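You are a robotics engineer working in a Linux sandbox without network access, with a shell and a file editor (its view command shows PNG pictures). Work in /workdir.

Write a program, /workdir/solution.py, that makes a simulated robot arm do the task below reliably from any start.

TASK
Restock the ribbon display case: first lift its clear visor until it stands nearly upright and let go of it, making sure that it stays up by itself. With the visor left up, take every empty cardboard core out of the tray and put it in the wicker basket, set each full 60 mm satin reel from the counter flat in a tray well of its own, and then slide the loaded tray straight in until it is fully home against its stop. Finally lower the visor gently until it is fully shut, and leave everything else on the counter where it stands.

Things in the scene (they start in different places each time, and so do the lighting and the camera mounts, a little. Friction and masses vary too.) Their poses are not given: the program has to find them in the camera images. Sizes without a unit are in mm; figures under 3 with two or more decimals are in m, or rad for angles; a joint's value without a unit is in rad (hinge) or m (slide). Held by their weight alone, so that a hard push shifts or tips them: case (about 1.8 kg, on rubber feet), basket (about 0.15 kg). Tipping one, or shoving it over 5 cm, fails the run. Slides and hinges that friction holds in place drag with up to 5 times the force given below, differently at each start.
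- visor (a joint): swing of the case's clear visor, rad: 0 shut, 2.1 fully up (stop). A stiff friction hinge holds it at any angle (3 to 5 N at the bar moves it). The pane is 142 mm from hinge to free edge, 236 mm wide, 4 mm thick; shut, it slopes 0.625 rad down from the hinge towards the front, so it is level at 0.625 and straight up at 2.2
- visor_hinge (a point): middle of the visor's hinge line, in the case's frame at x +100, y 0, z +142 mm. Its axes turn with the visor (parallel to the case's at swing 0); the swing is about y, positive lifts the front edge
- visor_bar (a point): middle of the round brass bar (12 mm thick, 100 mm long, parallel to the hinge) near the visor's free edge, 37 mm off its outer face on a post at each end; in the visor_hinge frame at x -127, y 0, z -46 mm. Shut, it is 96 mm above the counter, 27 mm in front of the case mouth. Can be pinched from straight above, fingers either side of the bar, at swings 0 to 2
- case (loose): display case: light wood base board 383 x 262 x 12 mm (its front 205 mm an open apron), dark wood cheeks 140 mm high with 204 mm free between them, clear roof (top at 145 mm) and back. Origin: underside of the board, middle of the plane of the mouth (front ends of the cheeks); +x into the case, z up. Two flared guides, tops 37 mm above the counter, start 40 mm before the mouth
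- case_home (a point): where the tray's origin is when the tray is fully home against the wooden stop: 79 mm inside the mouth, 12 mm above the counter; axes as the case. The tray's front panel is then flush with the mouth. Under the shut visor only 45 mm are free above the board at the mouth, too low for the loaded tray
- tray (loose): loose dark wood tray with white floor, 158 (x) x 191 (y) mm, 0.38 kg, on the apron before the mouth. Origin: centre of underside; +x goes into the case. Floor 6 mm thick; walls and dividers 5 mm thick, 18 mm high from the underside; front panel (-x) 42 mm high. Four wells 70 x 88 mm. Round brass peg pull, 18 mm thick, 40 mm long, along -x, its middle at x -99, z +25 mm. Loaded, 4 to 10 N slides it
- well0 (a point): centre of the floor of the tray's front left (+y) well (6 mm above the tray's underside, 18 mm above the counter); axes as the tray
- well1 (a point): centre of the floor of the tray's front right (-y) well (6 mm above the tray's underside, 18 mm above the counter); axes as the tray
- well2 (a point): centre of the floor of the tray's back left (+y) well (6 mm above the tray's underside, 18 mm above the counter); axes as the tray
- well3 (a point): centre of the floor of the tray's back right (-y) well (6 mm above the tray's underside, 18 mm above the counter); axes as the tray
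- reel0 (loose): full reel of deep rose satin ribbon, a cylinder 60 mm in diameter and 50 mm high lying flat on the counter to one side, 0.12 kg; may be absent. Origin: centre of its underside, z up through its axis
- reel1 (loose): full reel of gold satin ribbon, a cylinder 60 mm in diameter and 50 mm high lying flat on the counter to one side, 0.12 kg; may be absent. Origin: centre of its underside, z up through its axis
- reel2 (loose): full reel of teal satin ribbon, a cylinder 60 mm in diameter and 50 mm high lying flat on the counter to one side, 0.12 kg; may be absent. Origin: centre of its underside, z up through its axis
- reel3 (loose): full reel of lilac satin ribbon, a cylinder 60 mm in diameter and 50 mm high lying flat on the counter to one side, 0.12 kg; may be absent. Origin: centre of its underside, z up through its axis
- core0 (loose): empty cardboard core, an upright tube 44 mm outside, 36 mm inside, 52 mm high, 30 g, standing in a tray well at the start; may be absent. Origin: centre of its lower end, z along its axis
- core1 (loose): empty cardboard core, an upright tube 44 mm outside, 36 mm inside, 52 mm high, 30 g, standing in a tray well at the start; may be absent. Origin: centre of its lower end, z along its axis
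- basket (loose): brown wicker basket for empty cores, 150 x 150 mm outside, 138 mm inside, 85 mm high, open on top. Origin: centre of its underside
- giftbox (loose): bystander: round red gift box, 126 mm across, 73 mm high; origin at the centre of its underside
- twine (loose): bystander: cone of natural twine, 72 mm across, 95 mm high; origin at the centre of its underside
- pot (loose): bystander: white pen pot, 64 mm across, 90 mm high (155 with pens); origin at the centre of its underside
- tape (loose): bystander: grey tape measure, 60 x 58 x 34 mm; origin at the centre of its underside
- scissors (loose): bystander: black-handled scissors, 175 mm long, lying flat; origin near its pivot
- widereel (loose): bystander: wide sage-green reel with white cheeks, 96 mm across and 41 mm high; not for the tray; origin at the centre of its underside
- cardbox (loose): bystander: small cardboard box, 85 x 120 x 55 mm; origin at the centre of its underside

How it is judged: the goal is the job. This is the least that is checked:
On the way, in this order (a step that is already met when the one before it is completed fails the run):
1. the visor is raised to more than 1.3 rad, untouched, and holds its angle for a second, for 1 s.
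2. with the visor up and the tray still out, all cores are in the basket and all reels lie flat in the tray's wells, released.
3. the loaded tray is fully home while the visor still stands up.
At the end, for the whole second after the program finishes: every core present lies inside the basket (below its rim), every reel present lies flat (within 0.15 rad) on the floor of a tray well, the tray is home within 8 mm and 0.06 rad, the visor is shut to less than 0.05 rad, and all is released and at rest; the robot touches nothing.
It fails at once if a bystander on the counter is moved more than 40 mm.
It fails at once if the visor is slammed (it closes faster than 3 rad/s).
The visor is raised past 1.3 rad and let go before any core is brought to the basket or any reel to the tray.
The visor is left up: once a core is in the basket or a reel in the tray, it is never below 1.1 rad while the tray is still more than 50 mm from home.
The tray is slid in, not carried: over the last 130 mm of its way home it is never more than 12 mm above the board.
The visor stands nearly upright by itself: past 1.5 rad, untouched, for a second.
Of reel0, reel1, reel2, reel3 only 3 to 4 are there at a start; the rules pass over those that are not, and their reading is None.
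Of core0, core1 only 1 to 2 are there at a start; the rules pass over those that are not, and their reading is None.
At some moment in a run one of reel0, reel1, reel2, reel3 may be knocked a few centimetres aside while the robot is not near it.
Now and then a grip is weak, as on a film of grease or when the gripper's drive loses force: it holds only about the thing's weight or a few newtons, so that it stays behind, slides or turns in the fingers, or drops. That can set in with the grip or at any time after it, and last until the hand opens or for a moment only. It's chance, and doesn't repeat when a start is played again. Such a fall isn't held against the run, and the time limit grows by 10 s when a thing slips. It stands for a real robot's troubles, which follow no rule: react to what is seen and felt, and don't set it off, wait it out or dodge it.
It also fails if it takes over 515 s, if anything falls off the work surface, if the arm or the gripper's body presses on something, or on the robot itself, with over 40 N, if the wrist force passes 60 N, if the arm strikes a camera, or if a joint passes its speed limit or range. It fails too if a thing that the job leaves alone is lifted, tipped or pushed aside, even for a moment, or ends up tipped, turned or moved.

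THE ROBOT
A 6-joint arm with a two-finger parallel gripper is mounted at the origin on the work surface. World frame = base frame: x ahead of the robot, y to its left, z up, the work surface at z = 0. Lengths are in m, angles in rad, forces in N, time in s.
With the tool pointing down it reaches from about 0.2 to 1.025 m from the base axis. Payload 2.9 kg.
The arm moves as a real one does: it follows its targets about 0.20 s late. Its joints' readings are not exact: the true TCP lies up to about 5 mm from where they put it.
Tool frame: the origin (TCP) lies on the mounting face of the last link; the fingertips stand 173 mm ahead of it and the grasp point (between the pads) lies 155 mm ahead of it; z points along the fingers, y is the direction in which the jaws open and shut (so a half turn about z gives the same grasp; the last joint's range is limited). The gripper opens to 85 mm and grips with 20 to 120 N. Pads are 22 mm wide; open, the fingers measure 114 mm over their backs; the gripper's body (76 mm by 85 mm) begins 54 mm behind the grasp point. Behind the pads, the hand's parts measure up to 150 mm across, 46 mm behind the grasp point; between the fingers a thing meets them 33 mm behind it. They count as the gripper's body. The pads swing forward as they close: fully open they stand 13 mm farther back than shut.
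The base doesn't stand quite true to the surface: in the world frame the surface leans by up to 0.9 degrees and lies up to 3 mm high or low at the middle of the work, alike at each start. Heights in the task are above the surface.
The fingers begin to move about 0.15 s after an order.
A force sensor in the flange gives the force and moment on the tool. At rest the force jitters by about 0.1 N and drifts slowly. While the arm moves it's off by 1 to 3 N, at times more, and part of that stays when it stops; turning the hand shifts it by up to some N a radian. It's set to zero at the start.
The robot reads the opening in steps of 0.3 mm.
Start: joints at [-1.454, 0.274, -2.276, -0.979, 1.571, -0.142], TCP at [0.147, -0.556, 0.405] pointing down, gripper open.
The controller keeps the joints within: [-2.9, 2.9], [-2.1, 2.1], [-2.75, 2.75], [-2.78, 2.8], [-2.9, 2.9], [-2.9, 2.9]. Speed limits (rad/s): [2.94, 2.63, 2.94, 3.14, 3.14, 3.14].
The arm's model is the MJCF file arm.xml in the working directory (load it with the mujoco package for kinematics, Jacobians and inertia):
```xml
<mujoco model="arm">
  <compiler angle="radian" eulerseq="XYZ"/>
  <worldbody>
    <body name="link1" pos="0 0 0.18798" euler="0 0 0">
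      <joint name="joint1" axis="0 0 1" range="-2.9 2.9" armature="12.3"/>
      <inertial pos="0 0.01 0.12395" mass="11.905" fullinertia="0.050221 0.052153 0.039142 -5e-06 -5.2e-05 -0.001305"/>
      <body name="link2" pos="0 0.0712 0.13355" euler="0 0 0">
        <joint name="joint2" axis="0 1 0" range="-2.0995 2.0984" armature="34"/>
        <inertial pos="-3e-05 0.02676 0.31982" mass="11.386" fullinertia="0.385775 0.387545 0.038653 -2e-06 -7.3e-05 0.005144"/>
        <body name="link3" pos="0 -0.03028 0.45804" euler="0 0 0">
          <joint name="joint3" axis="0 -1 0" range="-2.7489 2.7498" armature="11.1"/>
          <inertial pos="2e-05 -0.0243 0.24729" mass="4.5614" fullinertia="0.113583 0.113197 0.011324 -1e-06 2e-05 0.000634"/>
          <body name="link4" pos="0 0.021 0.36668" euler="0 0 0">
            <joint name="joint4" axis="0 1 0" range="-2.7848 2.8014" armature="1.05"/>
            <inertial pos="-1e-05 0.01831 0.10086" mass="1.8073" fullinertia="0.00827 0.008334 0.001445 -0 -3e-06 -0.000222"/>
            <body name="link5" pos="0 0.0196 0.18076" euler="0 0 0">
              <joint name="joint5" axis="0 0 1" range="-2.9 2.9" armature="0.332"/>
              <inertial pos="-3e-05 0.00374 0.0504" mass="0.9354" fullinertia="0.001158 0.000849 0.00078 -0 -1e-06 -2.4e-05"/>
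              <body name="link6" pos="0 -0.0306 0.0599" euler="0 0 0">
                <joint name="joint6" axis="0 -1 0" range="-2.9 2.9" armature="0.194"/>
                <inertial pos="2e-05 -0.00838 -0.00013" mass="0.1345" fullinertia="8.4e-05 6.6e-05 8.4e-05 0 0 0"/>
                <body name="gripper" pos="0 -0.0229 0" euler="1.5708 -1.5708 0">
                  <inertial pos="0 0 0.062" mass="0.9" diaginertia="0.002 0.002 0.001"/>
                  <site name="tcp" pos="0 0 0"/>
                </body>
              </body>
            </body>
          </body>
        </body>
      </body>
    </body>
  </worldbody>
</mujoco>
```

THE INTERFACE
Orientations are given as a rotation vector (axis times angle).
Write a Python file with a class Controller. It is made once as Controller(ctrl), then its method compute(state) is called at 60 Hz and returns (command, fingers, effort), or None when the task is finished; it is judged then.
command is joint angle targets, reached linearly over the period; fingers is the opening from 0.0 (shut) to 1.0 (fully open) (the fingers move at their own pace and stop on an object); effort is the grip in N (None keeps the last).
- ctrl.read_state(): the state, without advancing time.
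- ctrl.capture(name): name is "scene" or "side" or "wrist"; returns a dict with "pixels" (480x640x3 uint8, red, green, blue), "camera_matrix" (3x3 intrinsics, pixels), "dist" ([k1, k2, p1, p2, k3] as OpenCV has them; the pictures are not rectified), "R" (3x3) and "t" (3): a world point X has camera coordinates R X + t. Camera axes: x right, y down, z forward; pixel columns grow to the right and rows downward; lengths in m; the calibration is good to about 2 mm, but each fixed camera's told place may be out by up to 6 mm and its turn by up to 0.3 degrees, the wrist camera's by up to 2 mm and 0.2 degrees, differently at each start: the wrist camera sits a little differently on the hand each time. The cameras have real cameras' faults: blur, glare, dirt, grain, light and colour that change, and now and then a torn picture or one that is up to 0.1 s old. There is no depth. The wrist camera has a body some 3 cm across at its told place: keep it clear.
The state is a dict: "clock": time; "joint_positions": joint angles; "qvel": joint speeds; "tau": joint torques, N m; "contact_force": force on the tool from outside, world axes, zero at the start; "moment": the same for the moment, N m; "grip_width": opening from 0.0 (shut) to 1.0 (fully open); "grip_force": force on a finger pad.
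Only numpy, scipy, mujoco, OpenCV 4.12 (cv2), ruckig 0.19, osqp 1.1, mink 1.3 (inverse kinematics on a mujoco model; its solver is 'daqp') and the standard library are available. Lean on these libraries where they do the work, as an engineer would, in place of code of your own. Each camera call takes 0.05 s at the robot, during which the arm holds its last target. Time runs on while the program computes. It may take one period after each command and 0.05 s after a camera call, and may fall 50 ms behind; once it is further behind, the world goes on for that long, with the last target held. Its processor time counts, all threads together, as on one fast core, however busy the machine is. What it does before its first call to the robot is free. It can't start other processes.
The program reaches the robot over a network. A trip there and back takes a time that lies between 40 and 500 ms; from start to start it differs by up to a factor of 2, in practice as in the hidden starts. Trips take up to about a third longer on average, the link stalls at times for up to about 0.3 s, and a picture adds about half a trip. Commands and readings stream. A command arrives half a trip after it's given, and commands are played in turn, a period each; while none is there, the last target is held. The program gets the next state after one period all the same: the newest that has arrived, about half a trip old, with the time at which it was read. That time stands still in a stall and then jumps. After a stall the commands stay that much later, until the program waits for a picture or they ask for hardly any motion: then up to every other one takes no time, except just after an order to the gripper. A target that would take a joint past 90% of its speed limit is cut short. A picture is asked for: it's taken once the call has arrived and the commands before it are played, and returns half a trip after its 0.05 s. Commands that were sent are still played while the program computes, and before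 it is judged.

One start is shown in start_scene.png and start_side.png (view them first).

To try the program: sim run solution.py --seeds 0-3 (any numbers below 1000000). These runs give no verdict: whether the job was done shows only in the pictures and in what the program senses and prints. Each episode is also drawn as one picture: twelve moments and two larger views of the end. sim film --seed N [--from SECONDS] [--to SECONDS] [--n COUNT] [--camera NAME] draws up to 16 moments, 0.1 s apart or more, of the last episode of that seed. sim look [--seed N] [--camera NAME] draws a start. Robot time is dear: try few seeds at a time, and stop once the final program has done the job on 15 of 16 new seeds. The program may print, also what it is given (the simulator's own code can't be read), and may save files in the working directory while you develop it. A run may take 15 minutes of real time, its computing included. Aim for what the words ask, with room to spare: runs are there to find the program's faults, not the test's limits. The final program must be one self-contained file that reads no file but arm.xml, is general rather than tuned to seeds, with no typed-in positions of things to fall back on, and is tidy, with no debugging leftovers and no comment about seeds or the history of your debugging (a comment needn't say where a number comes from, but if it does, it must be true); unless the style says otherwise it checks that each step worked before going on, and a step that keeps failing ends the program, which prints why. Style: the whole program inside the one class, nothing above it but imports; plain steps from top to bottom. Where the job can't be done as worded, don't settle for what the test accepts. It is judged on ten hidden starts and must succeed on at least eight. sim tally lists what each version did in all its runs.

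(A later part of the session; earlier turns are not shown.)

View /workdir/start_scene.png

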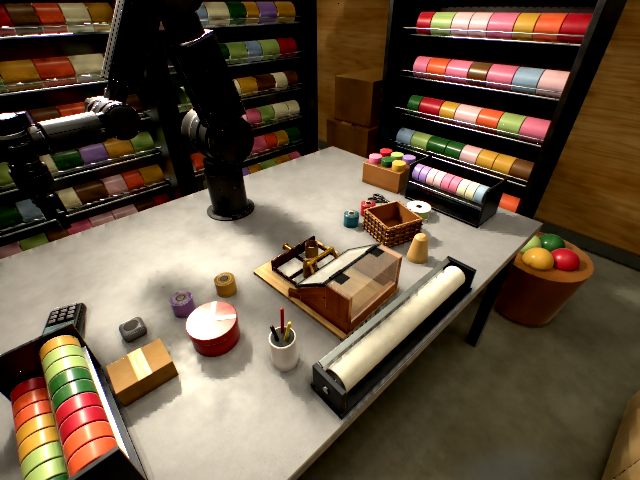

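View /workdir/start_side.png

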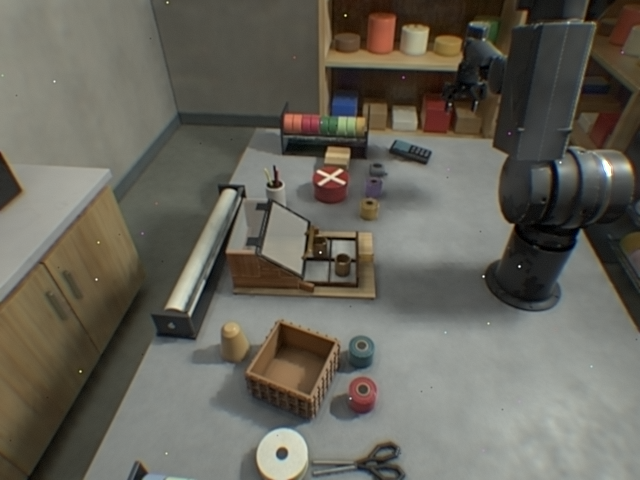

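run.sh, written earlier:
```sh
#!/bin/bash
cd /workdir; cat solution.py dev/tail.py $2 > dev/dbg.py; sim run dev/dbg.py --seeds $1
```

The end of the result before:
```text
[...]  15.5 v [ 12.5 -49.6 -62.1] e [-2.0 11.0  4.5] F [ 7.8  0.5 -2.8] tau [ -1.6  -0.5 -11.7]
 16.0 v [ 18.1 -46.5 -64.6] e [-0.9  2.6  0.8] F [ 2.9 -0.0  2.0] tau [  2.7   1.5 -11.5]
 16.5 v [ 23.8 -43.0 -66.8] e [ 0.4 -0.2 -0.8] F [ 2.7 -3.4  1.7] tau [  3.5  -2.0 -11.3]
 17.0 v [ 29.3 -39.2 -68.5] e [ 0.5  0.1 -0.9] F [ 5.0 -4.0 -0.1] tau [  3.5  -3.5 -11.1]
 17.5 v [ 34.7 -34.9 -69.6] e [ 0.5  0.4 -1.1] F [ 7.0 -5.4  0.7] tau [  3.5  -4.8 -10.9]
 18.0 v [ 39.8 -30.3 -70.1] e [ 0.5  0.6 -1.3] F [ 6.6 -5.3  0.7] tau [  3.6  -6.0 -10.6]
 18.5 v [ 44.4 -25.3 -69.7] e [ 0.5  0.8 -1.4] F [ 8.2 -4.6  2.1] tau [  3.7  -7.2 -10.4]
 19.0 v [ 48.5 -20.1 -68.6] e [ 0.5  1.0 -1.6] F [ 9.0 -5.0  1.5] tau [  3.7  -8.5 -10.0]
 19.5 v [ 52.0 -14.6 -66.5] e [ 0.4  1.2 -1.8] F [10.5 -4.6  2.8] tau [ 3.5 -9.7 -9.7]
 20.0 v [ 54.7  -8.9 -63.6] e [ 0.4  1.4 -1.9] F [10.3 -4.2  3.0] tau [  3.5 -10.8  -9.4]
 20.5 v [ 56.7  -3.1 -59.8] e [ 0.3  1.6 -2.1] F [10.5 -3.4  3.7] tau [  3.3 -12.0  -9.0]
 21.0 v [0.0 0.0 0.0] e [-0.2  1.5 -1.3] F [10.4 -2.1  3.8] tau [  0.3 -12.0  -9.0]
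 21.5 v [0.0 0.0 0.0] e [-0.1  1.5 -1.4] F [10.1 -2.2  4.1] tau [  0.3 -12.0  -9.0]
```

```bash
cd /workdir; cat > dev/x2.py <<'E'
    def job(s):
        s.arm.update(np.array(s.state["joint_positions"]))
        s.point, s.turn = s.hand_pose(s.arm)
        sh=yield from s.look_from([.52,0,.48], s.facing(0.0, 0.3))
        yield from s.find_case([0,sh])
        t=s.facing(s.case[3],.0)*Rotation.from_euler('z',np.pi/2)
        bar=s.bar_at(0); s.opening=.028
        yield from s.move(bar+.04*s.UP,t)
        yield from s.move(bar,t,.05); yield from s.settle(); rest=s.force(20)
        yield from s.grip(20); T=[]
        for sw in np.arange(0,.6,.3/60):
            s.aim(s.bar_at(sw),t); yield
            p=s.within(s.case,s.sensed_point())-s.HINGE; a=np.arctan2(p[2],-p[0]); f=(s.force(10)-rest)@s.rotation(s.case)
            if a>-.2: T.append(-(f[0]*np.sin(a)+f[2]*np.cos(a)))
        print('T',np.median(T))
E
dev/run.sh 5-16 dev/x2.py | grep -E "^seed.*ran|T |case|tray|stop"
```

```text
seed 5: ran (18.02 s, 0.47 s of it while the program computed)
       9.1 case [ 0.6393  0.024  -0.0052 -0.0692  0.0138 -0.006 ] 0.969
       9.1 tray [ 0.5563  0.0269  0.0084 -0.1504] 0.770
    T 10.504734988419823
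seed 6: ran (19.42 s, 0.66 s of it while the program computed)
      10.0 case [ 0.6306 -0.0246 -0.0028  0.0057  0.0129 -0.0009] 0.883
      10.0 tray [ 0.5483 -0.0322  0.0103  0.0729] 0.586
    T 10.904645002248916
seed 7: ran (17.97 s, 0.5 s of it while the program computed)
       9.0 case [ 0.6352  0.0304 -0.0054  0.0376  0.0182 -0.0042] 0.971
       9.0 tray [0.5573 0.0307 0.0104 0.0664] 0.807
    T 9.549572851526325
seed 8: ran (16.87 s, 0.42 s of it while the program computed)
       8.4 case [ 0.6196  0.0373 -0.004   0.1113  0.014  -0.0027] 0.948
       8.4 tray [0.5442 0.0267 0.0093 0.0892] 0.716
    T 10.599704479380772
seed 9: ran (18.83 s, 0.47 s of it while the program computed)
       9.6 case [ 0.6381  0.0097 -0.0034  0.1157  0.0107 -0.0007] 0.958
       9.6 tray [0.5603 0.0016 0.0097 0.1276] 0.542
    T 10.529780172313524
seed 10: ran (19.23 s, 0.62 s of it while the program computed)
       9.9 case [ 0.6425 -0.0151 -0.005  -0.1159  0.012  -0.0031] 0.926
       9.9 tray [ 0.5628 -0.0144  0.0078 -0.0539] 0.672
    T 10.17215257986454
seed 11: ran (18.07 s, 0.51 s of it while the program computed)
       9.1 case [ 0.6118  0.0019 -0.0042 -0.1606  0.0129 -0.002 ] 0.921
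       9.1 tray [ 0.5323  0.026   0.0081 -0.2299] 0.617
    T 6.66308132674086
seed 12: ran (19.27 s, 0.69 s of it while the program computed)
       9.9 case [ 0.6197  0.0308 -0.0036  0.1054  0.0134 -0.0025] 0.941
       9.9 tray [0.5406 0.0203 0.0102 0.0716] 0.689
    T 10.830288287499215
seed 13: ran (17.86 s, 0.5 s of it while the program computed)
       9.0 case [ 0.6406  0.0264 -0.0034 -0.0772  0.01   -0.0049] 0.958
       9.0 tray [ 0.5587  0.0437  0.01   -0.1651] 0.733
    T 11.236461900454799
seed 14: ran (17.25 s, 0.45 s of it while the program computed)
       8.7 case [ 0.638  -0.0062 -0.0042  0.1392  0.0142 -0.0003] 0.962
       8.7 tray [ 0.5604 -0.0149  0.0143  0.1808] 0.623
    T 10.664336340637327
seed 15: ran (17.88 s, 0.52 s of it while the program computed)
       9.0 case [ 0.6229 -0.0108 -0.004  -0.0766  0.0173 -0.0011] 0.952
       9.0 tray [ 0.5424 -0.0054  0.0115 -0.0531] 0.755
    T 10.308086834408401
seed 16: ran (17.47 s, 0.38 s of it while the program computed)
       8.8 case [ 0.6169  0.0299 -0.0039 -0.1194  0.0128 -0.0078] 0.955
       8.8 tray [ 0.5398  0.0451  0.0101 -0.1292] 0.796
    T 7.927698639865651
```

```bash
cd /workdir; cat > dev/t4.py <<'E'
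import sys; sys.path.insert(0,'.')
import numpy as np, solution
from scipy.spatial.transform import Rotation
np.set_printoptions(precision=3,suppress=True,linewidth=200)
s=solution.Controller(None)
for cx in (.605,.645):
  s.case=np.array([cx,-0.0116,-0.004,-0.1389,0.0115,-0.0029])
  for S,T in (([0,.95,1.15,1.95],[.4,.9,.6,-.25]),([0,1.0,1.2,1.95],[.35,.95,.65,-.13]),([0,1.05,1.25,1.95],[.35,.9,.6,-.1]),([0,1.05,1.25,1.7,1.95],[.35,.85,.55,.07,0.07])):
    s.arm.update(np.array([0,.5,-2.3,-1.2,1.57,1.5]));Q=[]
    t=lambda sw:s.facing(s.case[3],np.interp(sw,S,T))*Rotation.from_euler('z',np.pi/2)
    for i in range(200): s.aim(s.bar_at(0),t(0))
    W=np.arange(0,1.95,.005)
    for sw in W: s.aim(s.bar_at(sw),t(sw));Q.append(s.arm.q.copy())
    Q=np.array(Q);print(S,T,Q.min(0)[1:4],[(j,W[1:-1][np.diff(np.sign(np.diff(Q[:,j])))!=0]) for j in (1,2,3)]); print('   ',Q[::20,1])
E
python dev/t4.py
```

```text
[0, 0.95, 1.15, 1.95] [0.4, 0.9, 0.6, -0.25] [ 0.404 -2.464 -2.785] [(1, array([0.625, 1.675])), (2, array([0.36, 0.95, 1.12])), (3, array([0.65, 0.99]))]
    [1.096 1.117 1.136 1.152 1.165 1.174 1.181 1.168 1.152 1.14  1.105 0.914 0.742 0.612 0.512 0.445 0.411 0.405 0.423 0.461]
[0, 1.0, 1.2, 1.95] [0.35, 0.95, 0.65, -0.13] [ 0.422 -2.471 -2.785] [(1, array([0.635, 1.755])), (2, array([0.345, 1.   , 1.19 ])), (3, array([0.66 , 1.055]))]
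    [1.043 1.071 1.098 1.122 1.143 1.161 1.176 1.169 1.153 1.142 1.135 1.041 0.852 0.714 0.598 0.51  0.453 0.426 0.424 0.444]
[0, 1.05, 1.25, 1.95] [0.35, 0.9, 0.6, -0.1] [ 0.426 -2.479 -2.785] [(1, array([0.83, 1.77])), (2, array([0.41 , 1.05 , 1.205])), (3, array([0.855, 1.07 ]))]
    [1.043 1.063 1.081 1.097 1.111 1.122 1.13  1.136 1.141 1.134 1.124 1.065 0.878 0.718 0.605 0.518 0.461 0.431 0.426 0.443]
[0, 1.05, 1.25, 1.7, 1.95] [0.35, 0.85, 0.55, 0.07, 0.07] [ 0.412 -2.485 -2.773] [(1, array([1.05, 1.7 ])), (2, array([0.45, 1.05, 1.18])), (3, array([1.05]))]
    [1.043 1.058 1.071 1.081 1.09  1.096 1.1   1.103 1.104 1.105 1.106 1.017 0.825 0.665 0.554 0.475 0.429 0.412 0.429 0.449]
[0, 0.95, 1.15, 1.95] [0.4, 0.9, 0.6, -0.25] [ 0.468 -2.366 -2.747] [(1, array([0.95, 1.65])), (2, array([0.37 , 0.95 , 1.115])), (3, array([0.95]))]
    [1.057 1.073 1.087 1.1   1.111 1.121 1.129 1.135 1.141 1.147 1.069 0.895 0.746 0.635 0.551 0.497 0.471 0.47  0.493 0.534]
[0, 1.0, 1.2, 1.95] [0.35, 0.95, 0.65, -0.13] [ 0.485 -2.372 -2.785] [(1, array([0.995, 1.735])), (2, array([0.36 , 1.   , 1.185])), (3, array([1.]))]
    [1.01  1.031 1.053 1.073 1.091 1.108 1.123 1.137 1.149 1.16  1.171 1.012 0.842 0.724 0.625 0.552 0.506 0.486 0.49  0.514]
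[0, 1.05, 1.25, 1.95] [0.35, 0.9, 0.6, -0.1] [ 0.488 -2.379 -2.704] [(1, array([1.05 , 1.745])), (2, array([0.415, 1.05 , 1.2  ])), (3, array([1.05]))]
    [1.01  1.024 1.037 1.05  1.061 1.071 1.08  1.088 1.095 1.103 1.111 1.034 0.866 0.728 0.631 0.559 0.512 0.491 0.491 0.512]
[0, 1.05, 1.25, 1.7, 1.95] [0.35, 0.85, 0.55, 0.07, 0.07] [ 0.475 -2.383 -2.636] [(1, array([1.05, 1.69])), (2, array([0.455, 1.05 , 1.17 ])), (3, array([1.05]))]
    [1.01  1.019 1.028 1.036 1.042 1.048 1.052 1.056 1.06  1.064 1.07  0.989 0.819 0.681 0.588 0.522 0.486 0.475 0.493 0.514]
```

```bash
cd /workdir; cat > dev/t4.py <<'E'
import sys; sys.path.insert(0,'.')
import numpy as np, solution
from scipy.spatial.transform import Rotation
np.set_printoptions(precision=3,suppress=True,linewidth=200)
s=solution.Controller(None)
for cx in (.605,.645):
  s.case=np.array([cx,-0.0116,-0.004,-0.1389,0.0115,-0.0029])
  for S,T in (([1.1,1.95],[-.25,-1.25]),([1.1,1.95],[-.3,-1.35]),([1.1,1.7,1.95],[-.3,-1.1,-1.1]),([1.0,1.7,1.95],[-.3,-1.15,-1.2])):
    s.arm.update(np.array([0,.5,-2.3,-1.2,1.57,1.5]));Q=[]
    t=lambda sw:s.facing(s.case[3],np.interp(sw,S,T))*Rotation.from_euler('z',np.pi/2)
    for i in range(200): s.aim(s.bar_at(S[0]),t(0))
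    W=np.arange(S[0],1.95,.005)
    for sw in W: s.aim(s.bar_at(sw),t(sw));Q.append(s.arm.q.copy())
    Q=np.array(Q);print(S,T,Q[-1],[(j,W[1:-1][np.diff(np.sign(np.diff(Q[:,j])))!=0]) for j in (1,2,3)]); print('   ',Q[::20,1])
E
python dev/t4.py
cat > dev/x1.py <<'E'
    def job(s):
        s.arm.update(np.array(s.state["joint_positions"]))
        s.point, s.turn = s.hand_pose(s.arm)
        sh=yield from s.look_from([.52,0,.48], s.facing(0.0, 0.3))
        yield from s.find_case([0,sh])
        T=lambda t: s.facing(s.case[3],t)*Rotation.from_euler('z',np.pi/2)
        def moved():
            s.opening=.085
            sh=yield from s.look_from(s.at(s.case, [-.12, 0, 0.35]), s.facing(s.case[3]))
            _,g=s.search(sh,s.board_edges,s.case[2],s.case,.04,s.case[3]+np.arange(-.1,.1,.01))[0]
            c=s.fit([sh],lambda p:s.placed(s.board_edges,p),np.r_[g,s.case[4:]],[.01,.01,0,.05,0,0])[0]; print('moved',c-s.case); s.case=c
            yield from s.measure_visor()
        for S,TT,F in (([0,1.1],[.2,.2],20),([1.1,1.75,1.95],[-.3,-1.15,-1.2],40)):
            turn=lambda sw:T(np.interp(sw,S,TT))
            bar=s.bar_at(S[0]); s.opening=.028
            yield from s.move(bar-turn(0).apply([0,0,.05]),turn(0)); yield from s.settle()
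            rest=s.force(20)
            yield from s.move(bar,turn(0),.04); yield from s.settle()
            yield from s.grip(F)
            for k,sw in enumerate(np.linspace(S[0],S[-1],int((S[-1]-S[0])/.15*60))):
                s.aim(s.bar_at(sw),turn(sw))
                if k%30==0 and F>20:
                    p=s.within(s.case,s.sensed_point())-s.HINGE; a=np.arctan2(p[2],-p[0]); f=(s.force(10)-rest)@s.rotation(s.case)
                    print(f'sw {a+.347:.2f} r {np.hypot(p[0],p[2])*1e3:.1f} T {-(f[0]*np.sin(a)+f[2]*np.cos(a)):.1f} P {-(f[0]*np.cos(a)-f[2]*np.sin(a)):.1f} F {f[0]:.1f} {f[2]:.1f} w {s.width()*1e3:.1f}')
                yield
            yield from s.settle(); print('end',s.force(10)-rest)
            yield from s.release(.028); print('free',s.force(10)-rest)
            yield from s.move(s.point-s.turn.apply([0,0,.05]),s.turn,.1)
            if F==20:
                yield from moved(); S2=s.swing
            else:
                yield from s.move(np.r_[s.point[:2],.4],s.turn); yield from moved()
E
time dev/run.sh 1-3,13 dev/x1.py
```

```text
[1.1, 1.95] [-0.25, -1.25] [-0.149  1.266  0.015  1.468  1.562  1.567] [(1, array([], dtype=float64)), (2, array([1.88])), (3, array([], dtype=float64))]
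    [0.361 0.39  0.442 0.513 0.602 0.709 0.84  1.017 1.263]
[1.1, 1.95] [-0.3, -1.35] [-0.149  1.271  0.006  1.492  1.562  1.567] [(1, array([], dtype=float64)), (2, array([1.825])), (3, array([], dtype=float64))]
    [0.37  0.408 0.47  0.551 0.651 0.772 0.925 1.18  1.266]
[1.1, 1.7, 1.95] [-0.3, -1.1, -1.1] [-0.148  1.246 -0.012  1.413  1.562  1.567] [(1, array([], dtype=float64)), (2, array([], dtype=float64)), (3, array([], dtype=float64))]
    [0.37  0.412 0.479 0.568 0.679 0.814 0.994 1.056 1.148]
[1.0, 1.7, 1.95] [-0.3, -1.15, -1.2] [-0.149  1.272  0.017  1.483  1.562  1.567] [(1, array([], dtype=float64)), (2, array([1.81])), (3, array([1.81]))]
    [0.371 0.402 0.457 0.531 0.623 0.734 0.871 1.064 1.235 1.27 ]
[1.1, 1.95] [-0.25, -1.25] [-0.143  1.261  0.005  1.378  1.568  1.569] [(1, array([], dtype=float64)), (2, array([1.795])), (3, array([], dtype=float64))]
    [0.43  0.462 0.518 0.594 0.691 0.811 0.974 1.25  1.256]
[1.1, 1.95] [-0.3, -1.35] [-0.144  1.276  0.016  1.413  1.567  1.568] [(1, array([], dtype=float64)), (2, array([1.745])), (3, array([], dtype=float64))]
    [0.439 0.482 0.548 0.635 0.745 0.886 1.109 1.261 1.27 ]
[1.1, 1.7, 1.95] [-0.3, -1.1, -1.1] [-0.143  1.256 -0.004  1.383  1.568  1.569] [(1, array([], dtype=float64)), (2, array([1.71])), (3, array([1.735]))]
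    [0.439 0.485 0.558 0.654 0.776 0.938 1.219 1.253 1.255]
[1.0, 1.7, 1.95] [-0.3, -1.15, -1.2] [-0.144  1.271  0.009  1.413  1.567  1.569] [(1, array([], dtype=float64)), (2, array([1.68])), (3, array([1.77]))]
    [0.439 0.474 0.533 0.612 0.713 0.839 1.015 1.26  1.264 1.269]
seed 1: stopped at 48.02 s: the force at the wrist passed 60 N (48.02 s, 0.67 s of it while the program computed)
  peaks (forces smoothed over 0.04 s; joint_speed as a share of its limit): {'wrist_N': 60.4, 'joint_speed': 0.55}
  printed:
    LOG data/run_31657.pkl
       9.8 case [ 0.6258  0.0363 -0.0036  0.1713  0.0122  0.0022] 0.885
       9.8 tray [0.5466 0.021  0.009  0.1564] 0.600
    end [-9.0663 -1.718  -5.5944]
    free [-0.3902 -0.2062 -0.3933]
    moved [ 0.0046 -0.001   0.      0.0033  0.      0.    ]
      36.5 visor 1.019 0.906
    sw 1.10 r 135.1 T 1.2 P -8.2 F 5.2 -6.5 w 10.0
    sw 1.10 r 135.1 T 1.2 P -8.2 F 5.1 -6.5 w 10.0
    sw 1.10 r 134.9 T 6.7 P -4.9 F -1.0 -8.2 w 10.0
    sw 1.18 r 134.6 T 6.9 P 2.2 F -6.6 -3.0 w 10.0
    sw 1.26 r 134.2 T 7.0 P 7.7 F -10.3 1.8 w 10.0
    sw 1.33 r 134.0 T 7.3 P 11.2 F -12.3 5.3 w 10.0
    sw 1.41 r 133.8 T 7.5 P 12.3 F -12.6 7.2 w 10.0
    sw 1.49 r 133.8 T 8.3 P 16.5 F -14.3 11.6 w 10.0
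    sw 1.57 r 134.0 T 8.4 P 18.2 F -14.0 14.3 w 10.0
    sw 1.66 r 134.2 T 7.4 P 15.5 F -11.2 13.0 w 10.0
seed 2: stopped at 47.98 s: the force at the wrist passed 60 N (47.98 s, 0.63 s of it while the program computed)
  peaks (forces smoothed over 0.04 s; joint_speed as a share of its limit): {'wrist_N': 61.18, 'joint_speed': 0.52}
  printed:
    LOG data/run_31658.pkl
       9.4 case [ 0.617  -0.0116 -0.0039 -0.1391  0.0114 -0.0029] 0.942
       9.4 tray [ 0.5398  0.0051  0.0086 -0.2205] 0.530
    end [-7.1166  1.698  -6.7836]
    free [-0.2709  0.1049 -0.4797]
    moved [ 0.0044 -0.0019  0.     -0.0018  0.      0.    ]
      36.4 visor 1.027 0.920
    sw 1.10 r 135.0 T 0.5 P -6.5 F 4.4 -4.8 w 10.0
    sw 1.10 r 135.0 T 0.5 P -6.5 F 4.4 -4.7 w 10.0
    sw 1.12 r 134.8 T 7.7 P 1.4 F -6.4 -4.6 w 10.0
    sw 1.20 r 134.4 T 7.9 P 6.4 F -10.2 -0.4 w 10.0
    sw 1.28 r 134.2 T 7.6 P 9.3 F -11.7 2.9 w 10.0
    sw 1.35 r 134.1 T 8.1 P 11.7 F -13.1 5.6 w 10.0
    sw 1.43 r 134.0 T 8.3 P 13.6 F -13.7 8.1 w 10.0
    sw 1.51 r 134.2 T 8.8 P 17.2 F -14.9 12.3 w 10.0
    sw 1.59 r 134.5 T 8.9 P 19.4 F -14.7 15.5 w 10.0
    sw 1.67 r 134.8 T 9.0 P 18.6 F -13.3 15.8 w 10.0
seed 3: stopped at 47.81 s: the force at the wrist passed 60 N (47.81 s, 0.57 s of it while the program computed)
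  peaks (forces smoothed over 0.04 s; joint_speed as a share of its limit): {'wrist_N': 61.56, 'joint_speed': 0.53}
  printed:
    LOG data/run_31659.pkl
       9.5 case [ 0.6117 -0.0147 -0.0034  0.0391  0.0164  0.    ] 0.964
       9.5 tray [ 0.5292 -0.0191  0.0117 -0.0227] 0.711
    end [-9.0711 -0.3885 -3.9823]
    free [-0.2379 -0.2069 -0.3509]
    moved [ 0.0059 -0.0009  0.      0.0031  0.      0.    ]
      36.2 visor 1.012 0.794
    sw 1.10 r 135.1 T -0.1 P -6.8 F 5.1 -4.5 w 10.0
    sw 1.10 r 135.1 T -0.3 P -6.8 F 5.1 -4.4 w 10.0
    sw 1.10 r 134.8 T 6.2 P -3.1 F -2.0 -6.7 w 10.0
    sw 1.18 r 134.5 T 6.5 P 3.4 F -7.1 -1.8 w 10.0
    sw 1.26 r 134.2 T 6.4 P 11.1 F -11.9 4.9 w 10.0
    sw 1.34 r 134.1 T 7.2 P 15.2 F -14.4 8.8 w 10.0
    sw 1.42 r 134.0 T 7.9 P 18.7 F -15.9 12.7 w 10.0
    sw 1.50 r 134.1 T 9.0 P 23.5 F -17.8 17.8 w 10.0
    sw 1.58 r 134.4 T 9.5 P 26.7 F -17.9 22.0 w 10.0
    sw 1.66 r 134.7 T 9.4 P 26.4 F -15.8 23.1 w 10.0
seed 13: stopped at 46.44 s: the force at the wrist passed 60 N (46.44 s, 0.66 s of it while the program computed)
  peaks (forces smoothed over 0.04 s; joint_speed as a share of its limit): {'wrist_N': 62.24, 'joint_speed': 0.55}
  printed:
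    LOG data/run_31660.pkl
       9.1 case [ 0.6406  0.0264 -0.0033 -0.0771  0.01   -0.0048] 0.958
       9.1 tray [ 0.5586  0.0437  0.01   -0.1648] 0.727
    end [-7.8373  0.7686 -6.7804]
    free [-0.5912 -0.2021 -0.3008]
    moved [ 0.0059 -0.0016  0.     -0.0007  0.      0.    ]
      35.4 visor 1.026 0.928
    sw 1.10 r 135.1 T -4.1 P 16.6 F -9.3 14.4 w 10.0
    sw 1.10 r 135.1 T -4.3 P 16.5 F -9.2 14.4 w 10.0
    sw 1.11 r 134.8 T 7.2 P 6.2 F -9.5 -0.9 w 10.0
    sw 1.19 r 134.5 T 6.6 P 12.0 F -12.9 4.6 w 10.0
    sw 1.27 r 134.2 T 6.6 P 17.1 F -15.5 9.7 w 10.0
    sw 1.35 r 134.1 T 6.4 P 21.6 F -17.0 14.8 w 10.0
    sw 1.43 r 134.1 T 6.4 P 23.7 F -16.7 18.0 w 10.0
    sw 1.51 r 134.1 T 5.4 P 23.7 F -14.3 19.6 w 10.0
    sw 1.60 r 134.2 T 3.9 P 21.9 F -10.7 19.6 w 10.0
seed 1 drawn, picture: /workdir/pics/film_36_1.png
seed 2 drawn, picture: /workdir/pics/film_36_2.png
seed 3 drawn, picture: /workdir/pics/film_36_3.png
seed 13 drawn, picture: /workdir/pics/film_36_13.png
4 run

real	1m10.617s
user	0m0.029s
sys	0m0.019s
```

```bash
cd /workdir; cat > dev/x1.py <<'E'
    def job(s):
        s.arm.update(np.array(s.state["joint_positions"]))
        s.point, s.turn = s.hand_pose(s.arm)
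        sh=yield from s.look_from([.52,0,.48], s.facing(0.0, 0.3))
        yield from s.find_case([0,sh])
        turn=lambda sw: s.facing(s.case[3],np.interp(sw,[1.5,2.0],[.3,0]))*Rotation.from_euler('z',np.pi/2)
        def sweep(S,D):
          for k,u in enumerate(np.linspace(0,1,int(abs(S[-1]-S[0])/.2*60))):
            sw=S[0]+u*(S[-1]-S[0])
            s.aim(s.bar_at(sw)+turn(sw).apply([0,0,np.interp(sw,S,D)]),turn(sw))
            if k%25==0 and sw>.8:
                p=s.within(s.case,s.sensed_point())-s.HINGE; a=np.arctan2(p[2],-p[0]); f=(s.force(10)-rest)@s.rotation(s.case)
                print(f'sw {a+.347:.2f} r {np.hypot(p[0],p[2])*1e3:.1f} T {-(f[0]*np.sin(a)+f[2]*np.cos(a)):.1f} P {-(f[0]*np.cos(a)-f[2]*np.sin(a)):.1f} F {f[0]:.1f} {f[2]:.1f} w {s.width()*1e3:.1f}')
            yield
          yield from s.settle(); print('end',s.force(10)-rest)
        bar=s.bar_at(0); s.opening=.028
        yield from s.move(bar-turn(0).apply([0,0,.05]),turn(0)); yield from s.settle()
        rest=s.force(20)
        yield from s.move(bar+turn(0).apply([0,0,.001]),turn(0),.04); yield from s.settle()
        yield from s.grip(20)
        yield from sweep([0,1.1],[.001,-.005])
        yield from s.release(.019); print('free',s.force(10)-rest)
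        yield from s.move(s.bar_at(1.1)+turn(1.1).apply([0,0,.001]),turn(1.1),.04); yield from s.settle(); print('free',s.force(10)-rest)
        yield from sweep([1.1,1.5,1.55,1.75,2.04],[.001,-.004,-.003,.008,.010])
        yield from s.release(.028); print('free',s.force(10)-rest)
        yield from s.move(s.point-s.turn.apply([0,0,.05]),s.turn,.1)
        yield from s.move(np.r_[s.point[:2],.4],s.turn); s.opening=.085
        sh=yield from s.look_from(s.at(s.case, [-.12, 0, 0.35]), s.facing(s.case[3]))
        _,g=s.search(sh,s.board_edges,s.case[2],s.case,.04,s.case[3]+np.arange(-.1,.1,.01))[0]
        c=s.fit([sh],lambda p:s.placed(s.board_edges,p),np.r_[g,s.case[4:]],[.01,.01,0,.05,0,0])[0]; print('moved',c-s.case); s.case=c
        yield from s.measure_visor()
E
time dev/run.sh 1-3,13 dev/x1.py
```

```text
seed 1: ran (47.18 s, 0.62 s of it while the program computed)
  peaks (forces smoothed over 0.04 s; joint_speed as a share of its limit): {'wrist_N': 19.59, 'joint_speed': 0.51}
  printed:
    LOG data/run_2342.pkl
       9.8 case [ 0.6258  0.0363 -0.0037  0.1713  0.0124  0.0022] 0.888
       9.8 tray [0.5466 0.0211 0.009  0.156 ] 0.605
    sw 0.69 r 137.2 T 11.0 P -0.3 F -3.4 -10.5 w 11.0
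    sw 0.77 r 137.5 T 10.8 P -0.4 F -4.1 -10.0 w 11.0
    sw 0.85 r 137.8 T 10.5 P 2.0 F -6.9 -8.2 w 11.0
    sw 0.94 r 138.0 T 10.6 P 1.5 F -7.1 -8.0 w 11.0
    end [-8.3458 -0.5826 -5.9968]
    free [-0.0635  0.2078 -0.4058]
    free [-0.1095 -0.2481 -0.0643]
    sw 1.10 r 134.6 T 0.2 P 0.1 F -0.1 -0.1 w 19.1
    sw 1.10 r 134.2 T 0.3 P -0.0 F -0.2 -0.2 w 19.1
    sw 1.11 r 132.7 T 2.6 P 8.7 F -8.1 4.1 w 19.1
    sw 1.17 r 131.3 T 9.5 P 4.9 F -10.3 -2.9 w 19.1
    sw 1.26 r 131.9 T 9.5 P 4.9 F -10.5 -1.9 w 19.1
    sw 1.35 r 132.7 T 10.3 P 8.6 F -13.3 1.7 w 19.1
    sw 1.44 r 133.9 T 10.7 P 14.6 F -16.1 8.1 w 19.1
    sw 1.53 r 132.9 T 10.8 P 14.0 F -15.3 8.9 w 19.1
    sw 1.62 r 128.4 T 9.7 P 12.1 F -12.8 8.7 w 19.1
    sw 1.71 r 125.9 T 9.6 P 10.9 F -11.7 8.7 w 19.1
    sw 1.80 r 126.6 T 8.7 P 6.9 F -9.5 5.8 w 19.1
    sw 1.89 r 127.5 T 7.7 P -0.2 F -7.7 -0.5 w 19.1
    end [-6.475  -1.8654  7.2177]
    free [ 1.2037  0.1801 -0.4842]
    moved [0.0049 0.0008 0.     0.0032 0.     0.    ]
      44.8 visor 1.978 0.687
seed 2: ran (46.59 s, 0.57 s of it while the program computed)
  peaks (forces smoothed over 0.04 s; joint_speed as a share of its limit): {'wrist_N': 14.36, 'joint_speed': 0.48}
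  printed:
    LOG data/run_2341.pkl
       9.3 case [ 0.617  -0.0116 -0.004  -0.139   0.0114 -0.0029] 0.941
       9.3 tray [ 0.5398  0.0051  0.0087 -0.2205] 0.531
    sw 0.71 r 137.5 T 10.7 P 1.4 F -5.1 -9.5 w 11.0
    sw 0.79 r 137.8 T 10.6 P 0.6 F -5.1 -9.3 w 11.0
    sw 0.88 r 138.3 T 10.6 P -0.6 F -4.8 -9.5 w 11.0
    sw 0.96 r 138.8 T 10.2 P -1.9 F -4.4 -9.5 w 11.0
    end [-7.3382  2.4656 -5.0983]
    free [-0.32    0.1314 -0.5763]
    free [-0.197   0.0718 -0.2202]
    sw 1.10 r 134.5 T 0.3 P -0.0 F -0.2 -0.2 w 19.1
    sw 1.10 r 134.3 T 0.1 P 0.3 F -0.3 0.1 w 19.1
    sw 1.11 r 132.1 T 0.3 P 0.2 F -0.4 -0.1 w 19.1
    sw 1.21 r 135.2 T 8.5 P -3.4 F -4.2 -8.1 w 19.1
    sw 1.30 r 136.3 T 8.5 P -4.5 F -4.4 -8.6 w 19.1
    sw 1.38 r 137.5 T 8.1 P -5.3 F -4.3 -8.7 w 19.1
    sw 1.47 r 138.5 T 8.1 P -6.1 F -4.6 -9.0 w 19.1
    sw 1.56 r 138.8 T 9.3 P 6.2 F -10.9 2.5 w 19.1
    sw 1.64 r 135.1 T 9.9 P 10.1 F -12.3 7.0 w 19.1
    sw 1.73 r 131.9 T 9.6 P 9.1 F -11.1 7.1 w 19.1
    sw 1.81 r 132.1 T 9.1 P 6.5 F -9.7 5.6 w 19.1
    sw 1.89 r 134.6 T 6.3 P -8.1 F -6.0 -8.3 w 19.1
    end [-8.4216  1.3004  4.4513]
    free [ 0.1397  0.3881 -0.6831]
    moved [ 0.02   -0.0037  0.     -0.0004  0.      0.    ]
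      44.2 visor 1.861 0.453
seed 3: ran (46.95 s, 0.65 s of it while the program computed)
  peaks (forces smoothed over 0.04 s; joint_speed as a share of its limit): {'wrist_N': 13.31, 'joint_speed': 0.5}
  printed:
    LOG data/run_2343.pkl
       9.5 case [ 0.6117 -0.0147 -0.0034  0.0391  0.0164  0.    ] 0.964
       9.5 tray [ 0.5292 -0.0191  0.0116 -0.0226] 0.713
    sw 0.69 r 137.6 T 9.3 P 1.2 F -4.2 -8.3 w 11.0
    sw 0.77 r 137.9 T 9.4 P 2.2 F -5.9 -7.7 w 11.0
    sw 0.86 r 138.2 T 9.2 P 2.6 F -6.8 -6.8 w 11.0
    sw 0.94 r 138.4 T 9.1 P 2.5 F -7.2 -6.1 w 11.0
    end [-7.9555  0.0895 -4.0755]
    free [ 0.0329  0.0206 -0.0107]
    free [ 0.1573 -0.1684  0.2948]
    sw 1.10 r 134.4 T -0.3 P 0.1 F 0.1 0.3 w 19.1
    sw 1.10 r 134.2 T -0.4 P 0.2 F 0.2 0.4 w 19.1
    sw 1.10 r 132.5 T -0.2 P 0.5 F -0.2 0.4 w 19.1
    sw 1.19 r 133.3 T 7.5 P -3.5 F -3.3 -7.6 w 19.1
    sw 1.30 r 136.2 T 7.2 P -4.5 F -3.2 -7.9 w 19.1
    sw 1.38 r 137.4 T 7.0 P -5.2 F -3.3 -8.1 w 19.1
    sw 1.46 r 138.5 T 6.6 P -5.7 F -3.4 -8.0 w 19.1
    sw 1.55 r 138.9 T 8.0 P 6.6 F -9.8 3.3 w 19.1
    sw 1.64 r 135.2 T 8.5 P 10.0 F -11.0 7.3 w 19.1
    sw 1.72 r 132.3 T 8.0 P 9.1 F -9.6 7.4 w 19.1
    sw 1.81 r 132.7 T 7.5 P 5.9 F -8.1 5.1 w 19.1
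    sw 1.89 r 134.4 T 6.1 P -7.6 F -5.9 -7.7 w 19.1
    end [-6.9007 -1.425   3.4237]
    free [ 0.0935 -0.0322  0.0002]
    moved [ 0.002  -0.0003  0.      0.0003  0.      0.    ]
      44.5 visor 2.010 0.483
seed 13: ran (45.66 s, 0.53 s of it while the program computed)
  peaks (forces smoothed over 0.04 s; joint_speed as a share of its limit): {'wrist_N': 14.44, 'joint_speed': 0.48}
  printed:
    LOG data/run_2350.pkl
       9.0 case [ 0.6406  0.0264 -0.0034 -0.0771  0.0101 -0.0049] 0.958
       9.0 tray [ 0.5586  0.0437  0.01   -0.1649] 0.729
    sw 0.72 r 137.5 T 10.4 P 2.1 F -5.7 -8.9 w 11.0
    sw 0.80 r 137.9 T 10.4 P 0.9 F -5.4 -8.9 w 11.0
    sw 0.89 r 138.4 T 10.4 P -1.4 F -4.1 -9.6 w 11.0
    sw 0.97 r 138.8 T 10.2 P -2.6 F -3.9 -9.8 w 11.0
    end [-6.8732  2.5591 -5.9517]
    free [-0.1277 -0.3012 -0.1164]
    free [ 0.0108 -0.4037  0.2098]
    sw 1.10 r 134.6 T -0.2 P 0.1 F 0.0 0.2 w 19.1
    sw 1.10 r 134.3 T -0.2 P 0.4 F -0.2 0.4 w 19.1
    sw 1.11 r 131.6 T 1.2 P 1.7 F -2.1 0.3 w 19.1
    sw 1.22 r 135.2 T 8.3 P -3.7 F -4.0 -8.2 w 19.1
    sw 1.31 r 136.5 T 8.1 P -4.5 F -4.1 -8.3 w 19.1
    sw 1.40 r 137.6 T 8.2 P -5.6 F -4.3 -8.9 w 19.1
    sw 1.48 r 138.6 T 8.5 P -5.6 F -5.3 -8.7 w 19.1
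    sw 1.57 r 138.6 T 9.1 P 8.6 F -11.4 5.0 w 19.1
    sw 1.66 r 134.6 T 9.1 P 10.9 F -11.7 8.2 w 19.1
    sw 1.75 r 133.4 T 8.8 P 10.0 F -10.3 8.3 w 19.1
    sw 1.82 r 134.2 T 7.1 P -3.2 F -6.7 -3.8 w 19.1
    sw 1.91 r 134.8 T 6.3 P -4.3 F -6.2 -4.4 w 19.1
    end [-6.5143 -1.8686  9.2982]
    free [ 1.6643 -0.1689  1.7927]
    moved [ 0.0088 -0.0013  0.      0.0016  0.      0.    ]
      43.5 visor 1.961 0.668
seed 1 drawn, picture: /workdir/pics/film_40_1.png
seed 2 drawn, picture: /workdir/pics/film_40_2.png
seed 3 drawn, picture: /workdir/pics/film_40_3.png
seed 13 drawn, picture: /workdir/pics/film_40_13.png
4 run

real	1m24.339s
user	0m0.046s
sys	0m0.020s
```

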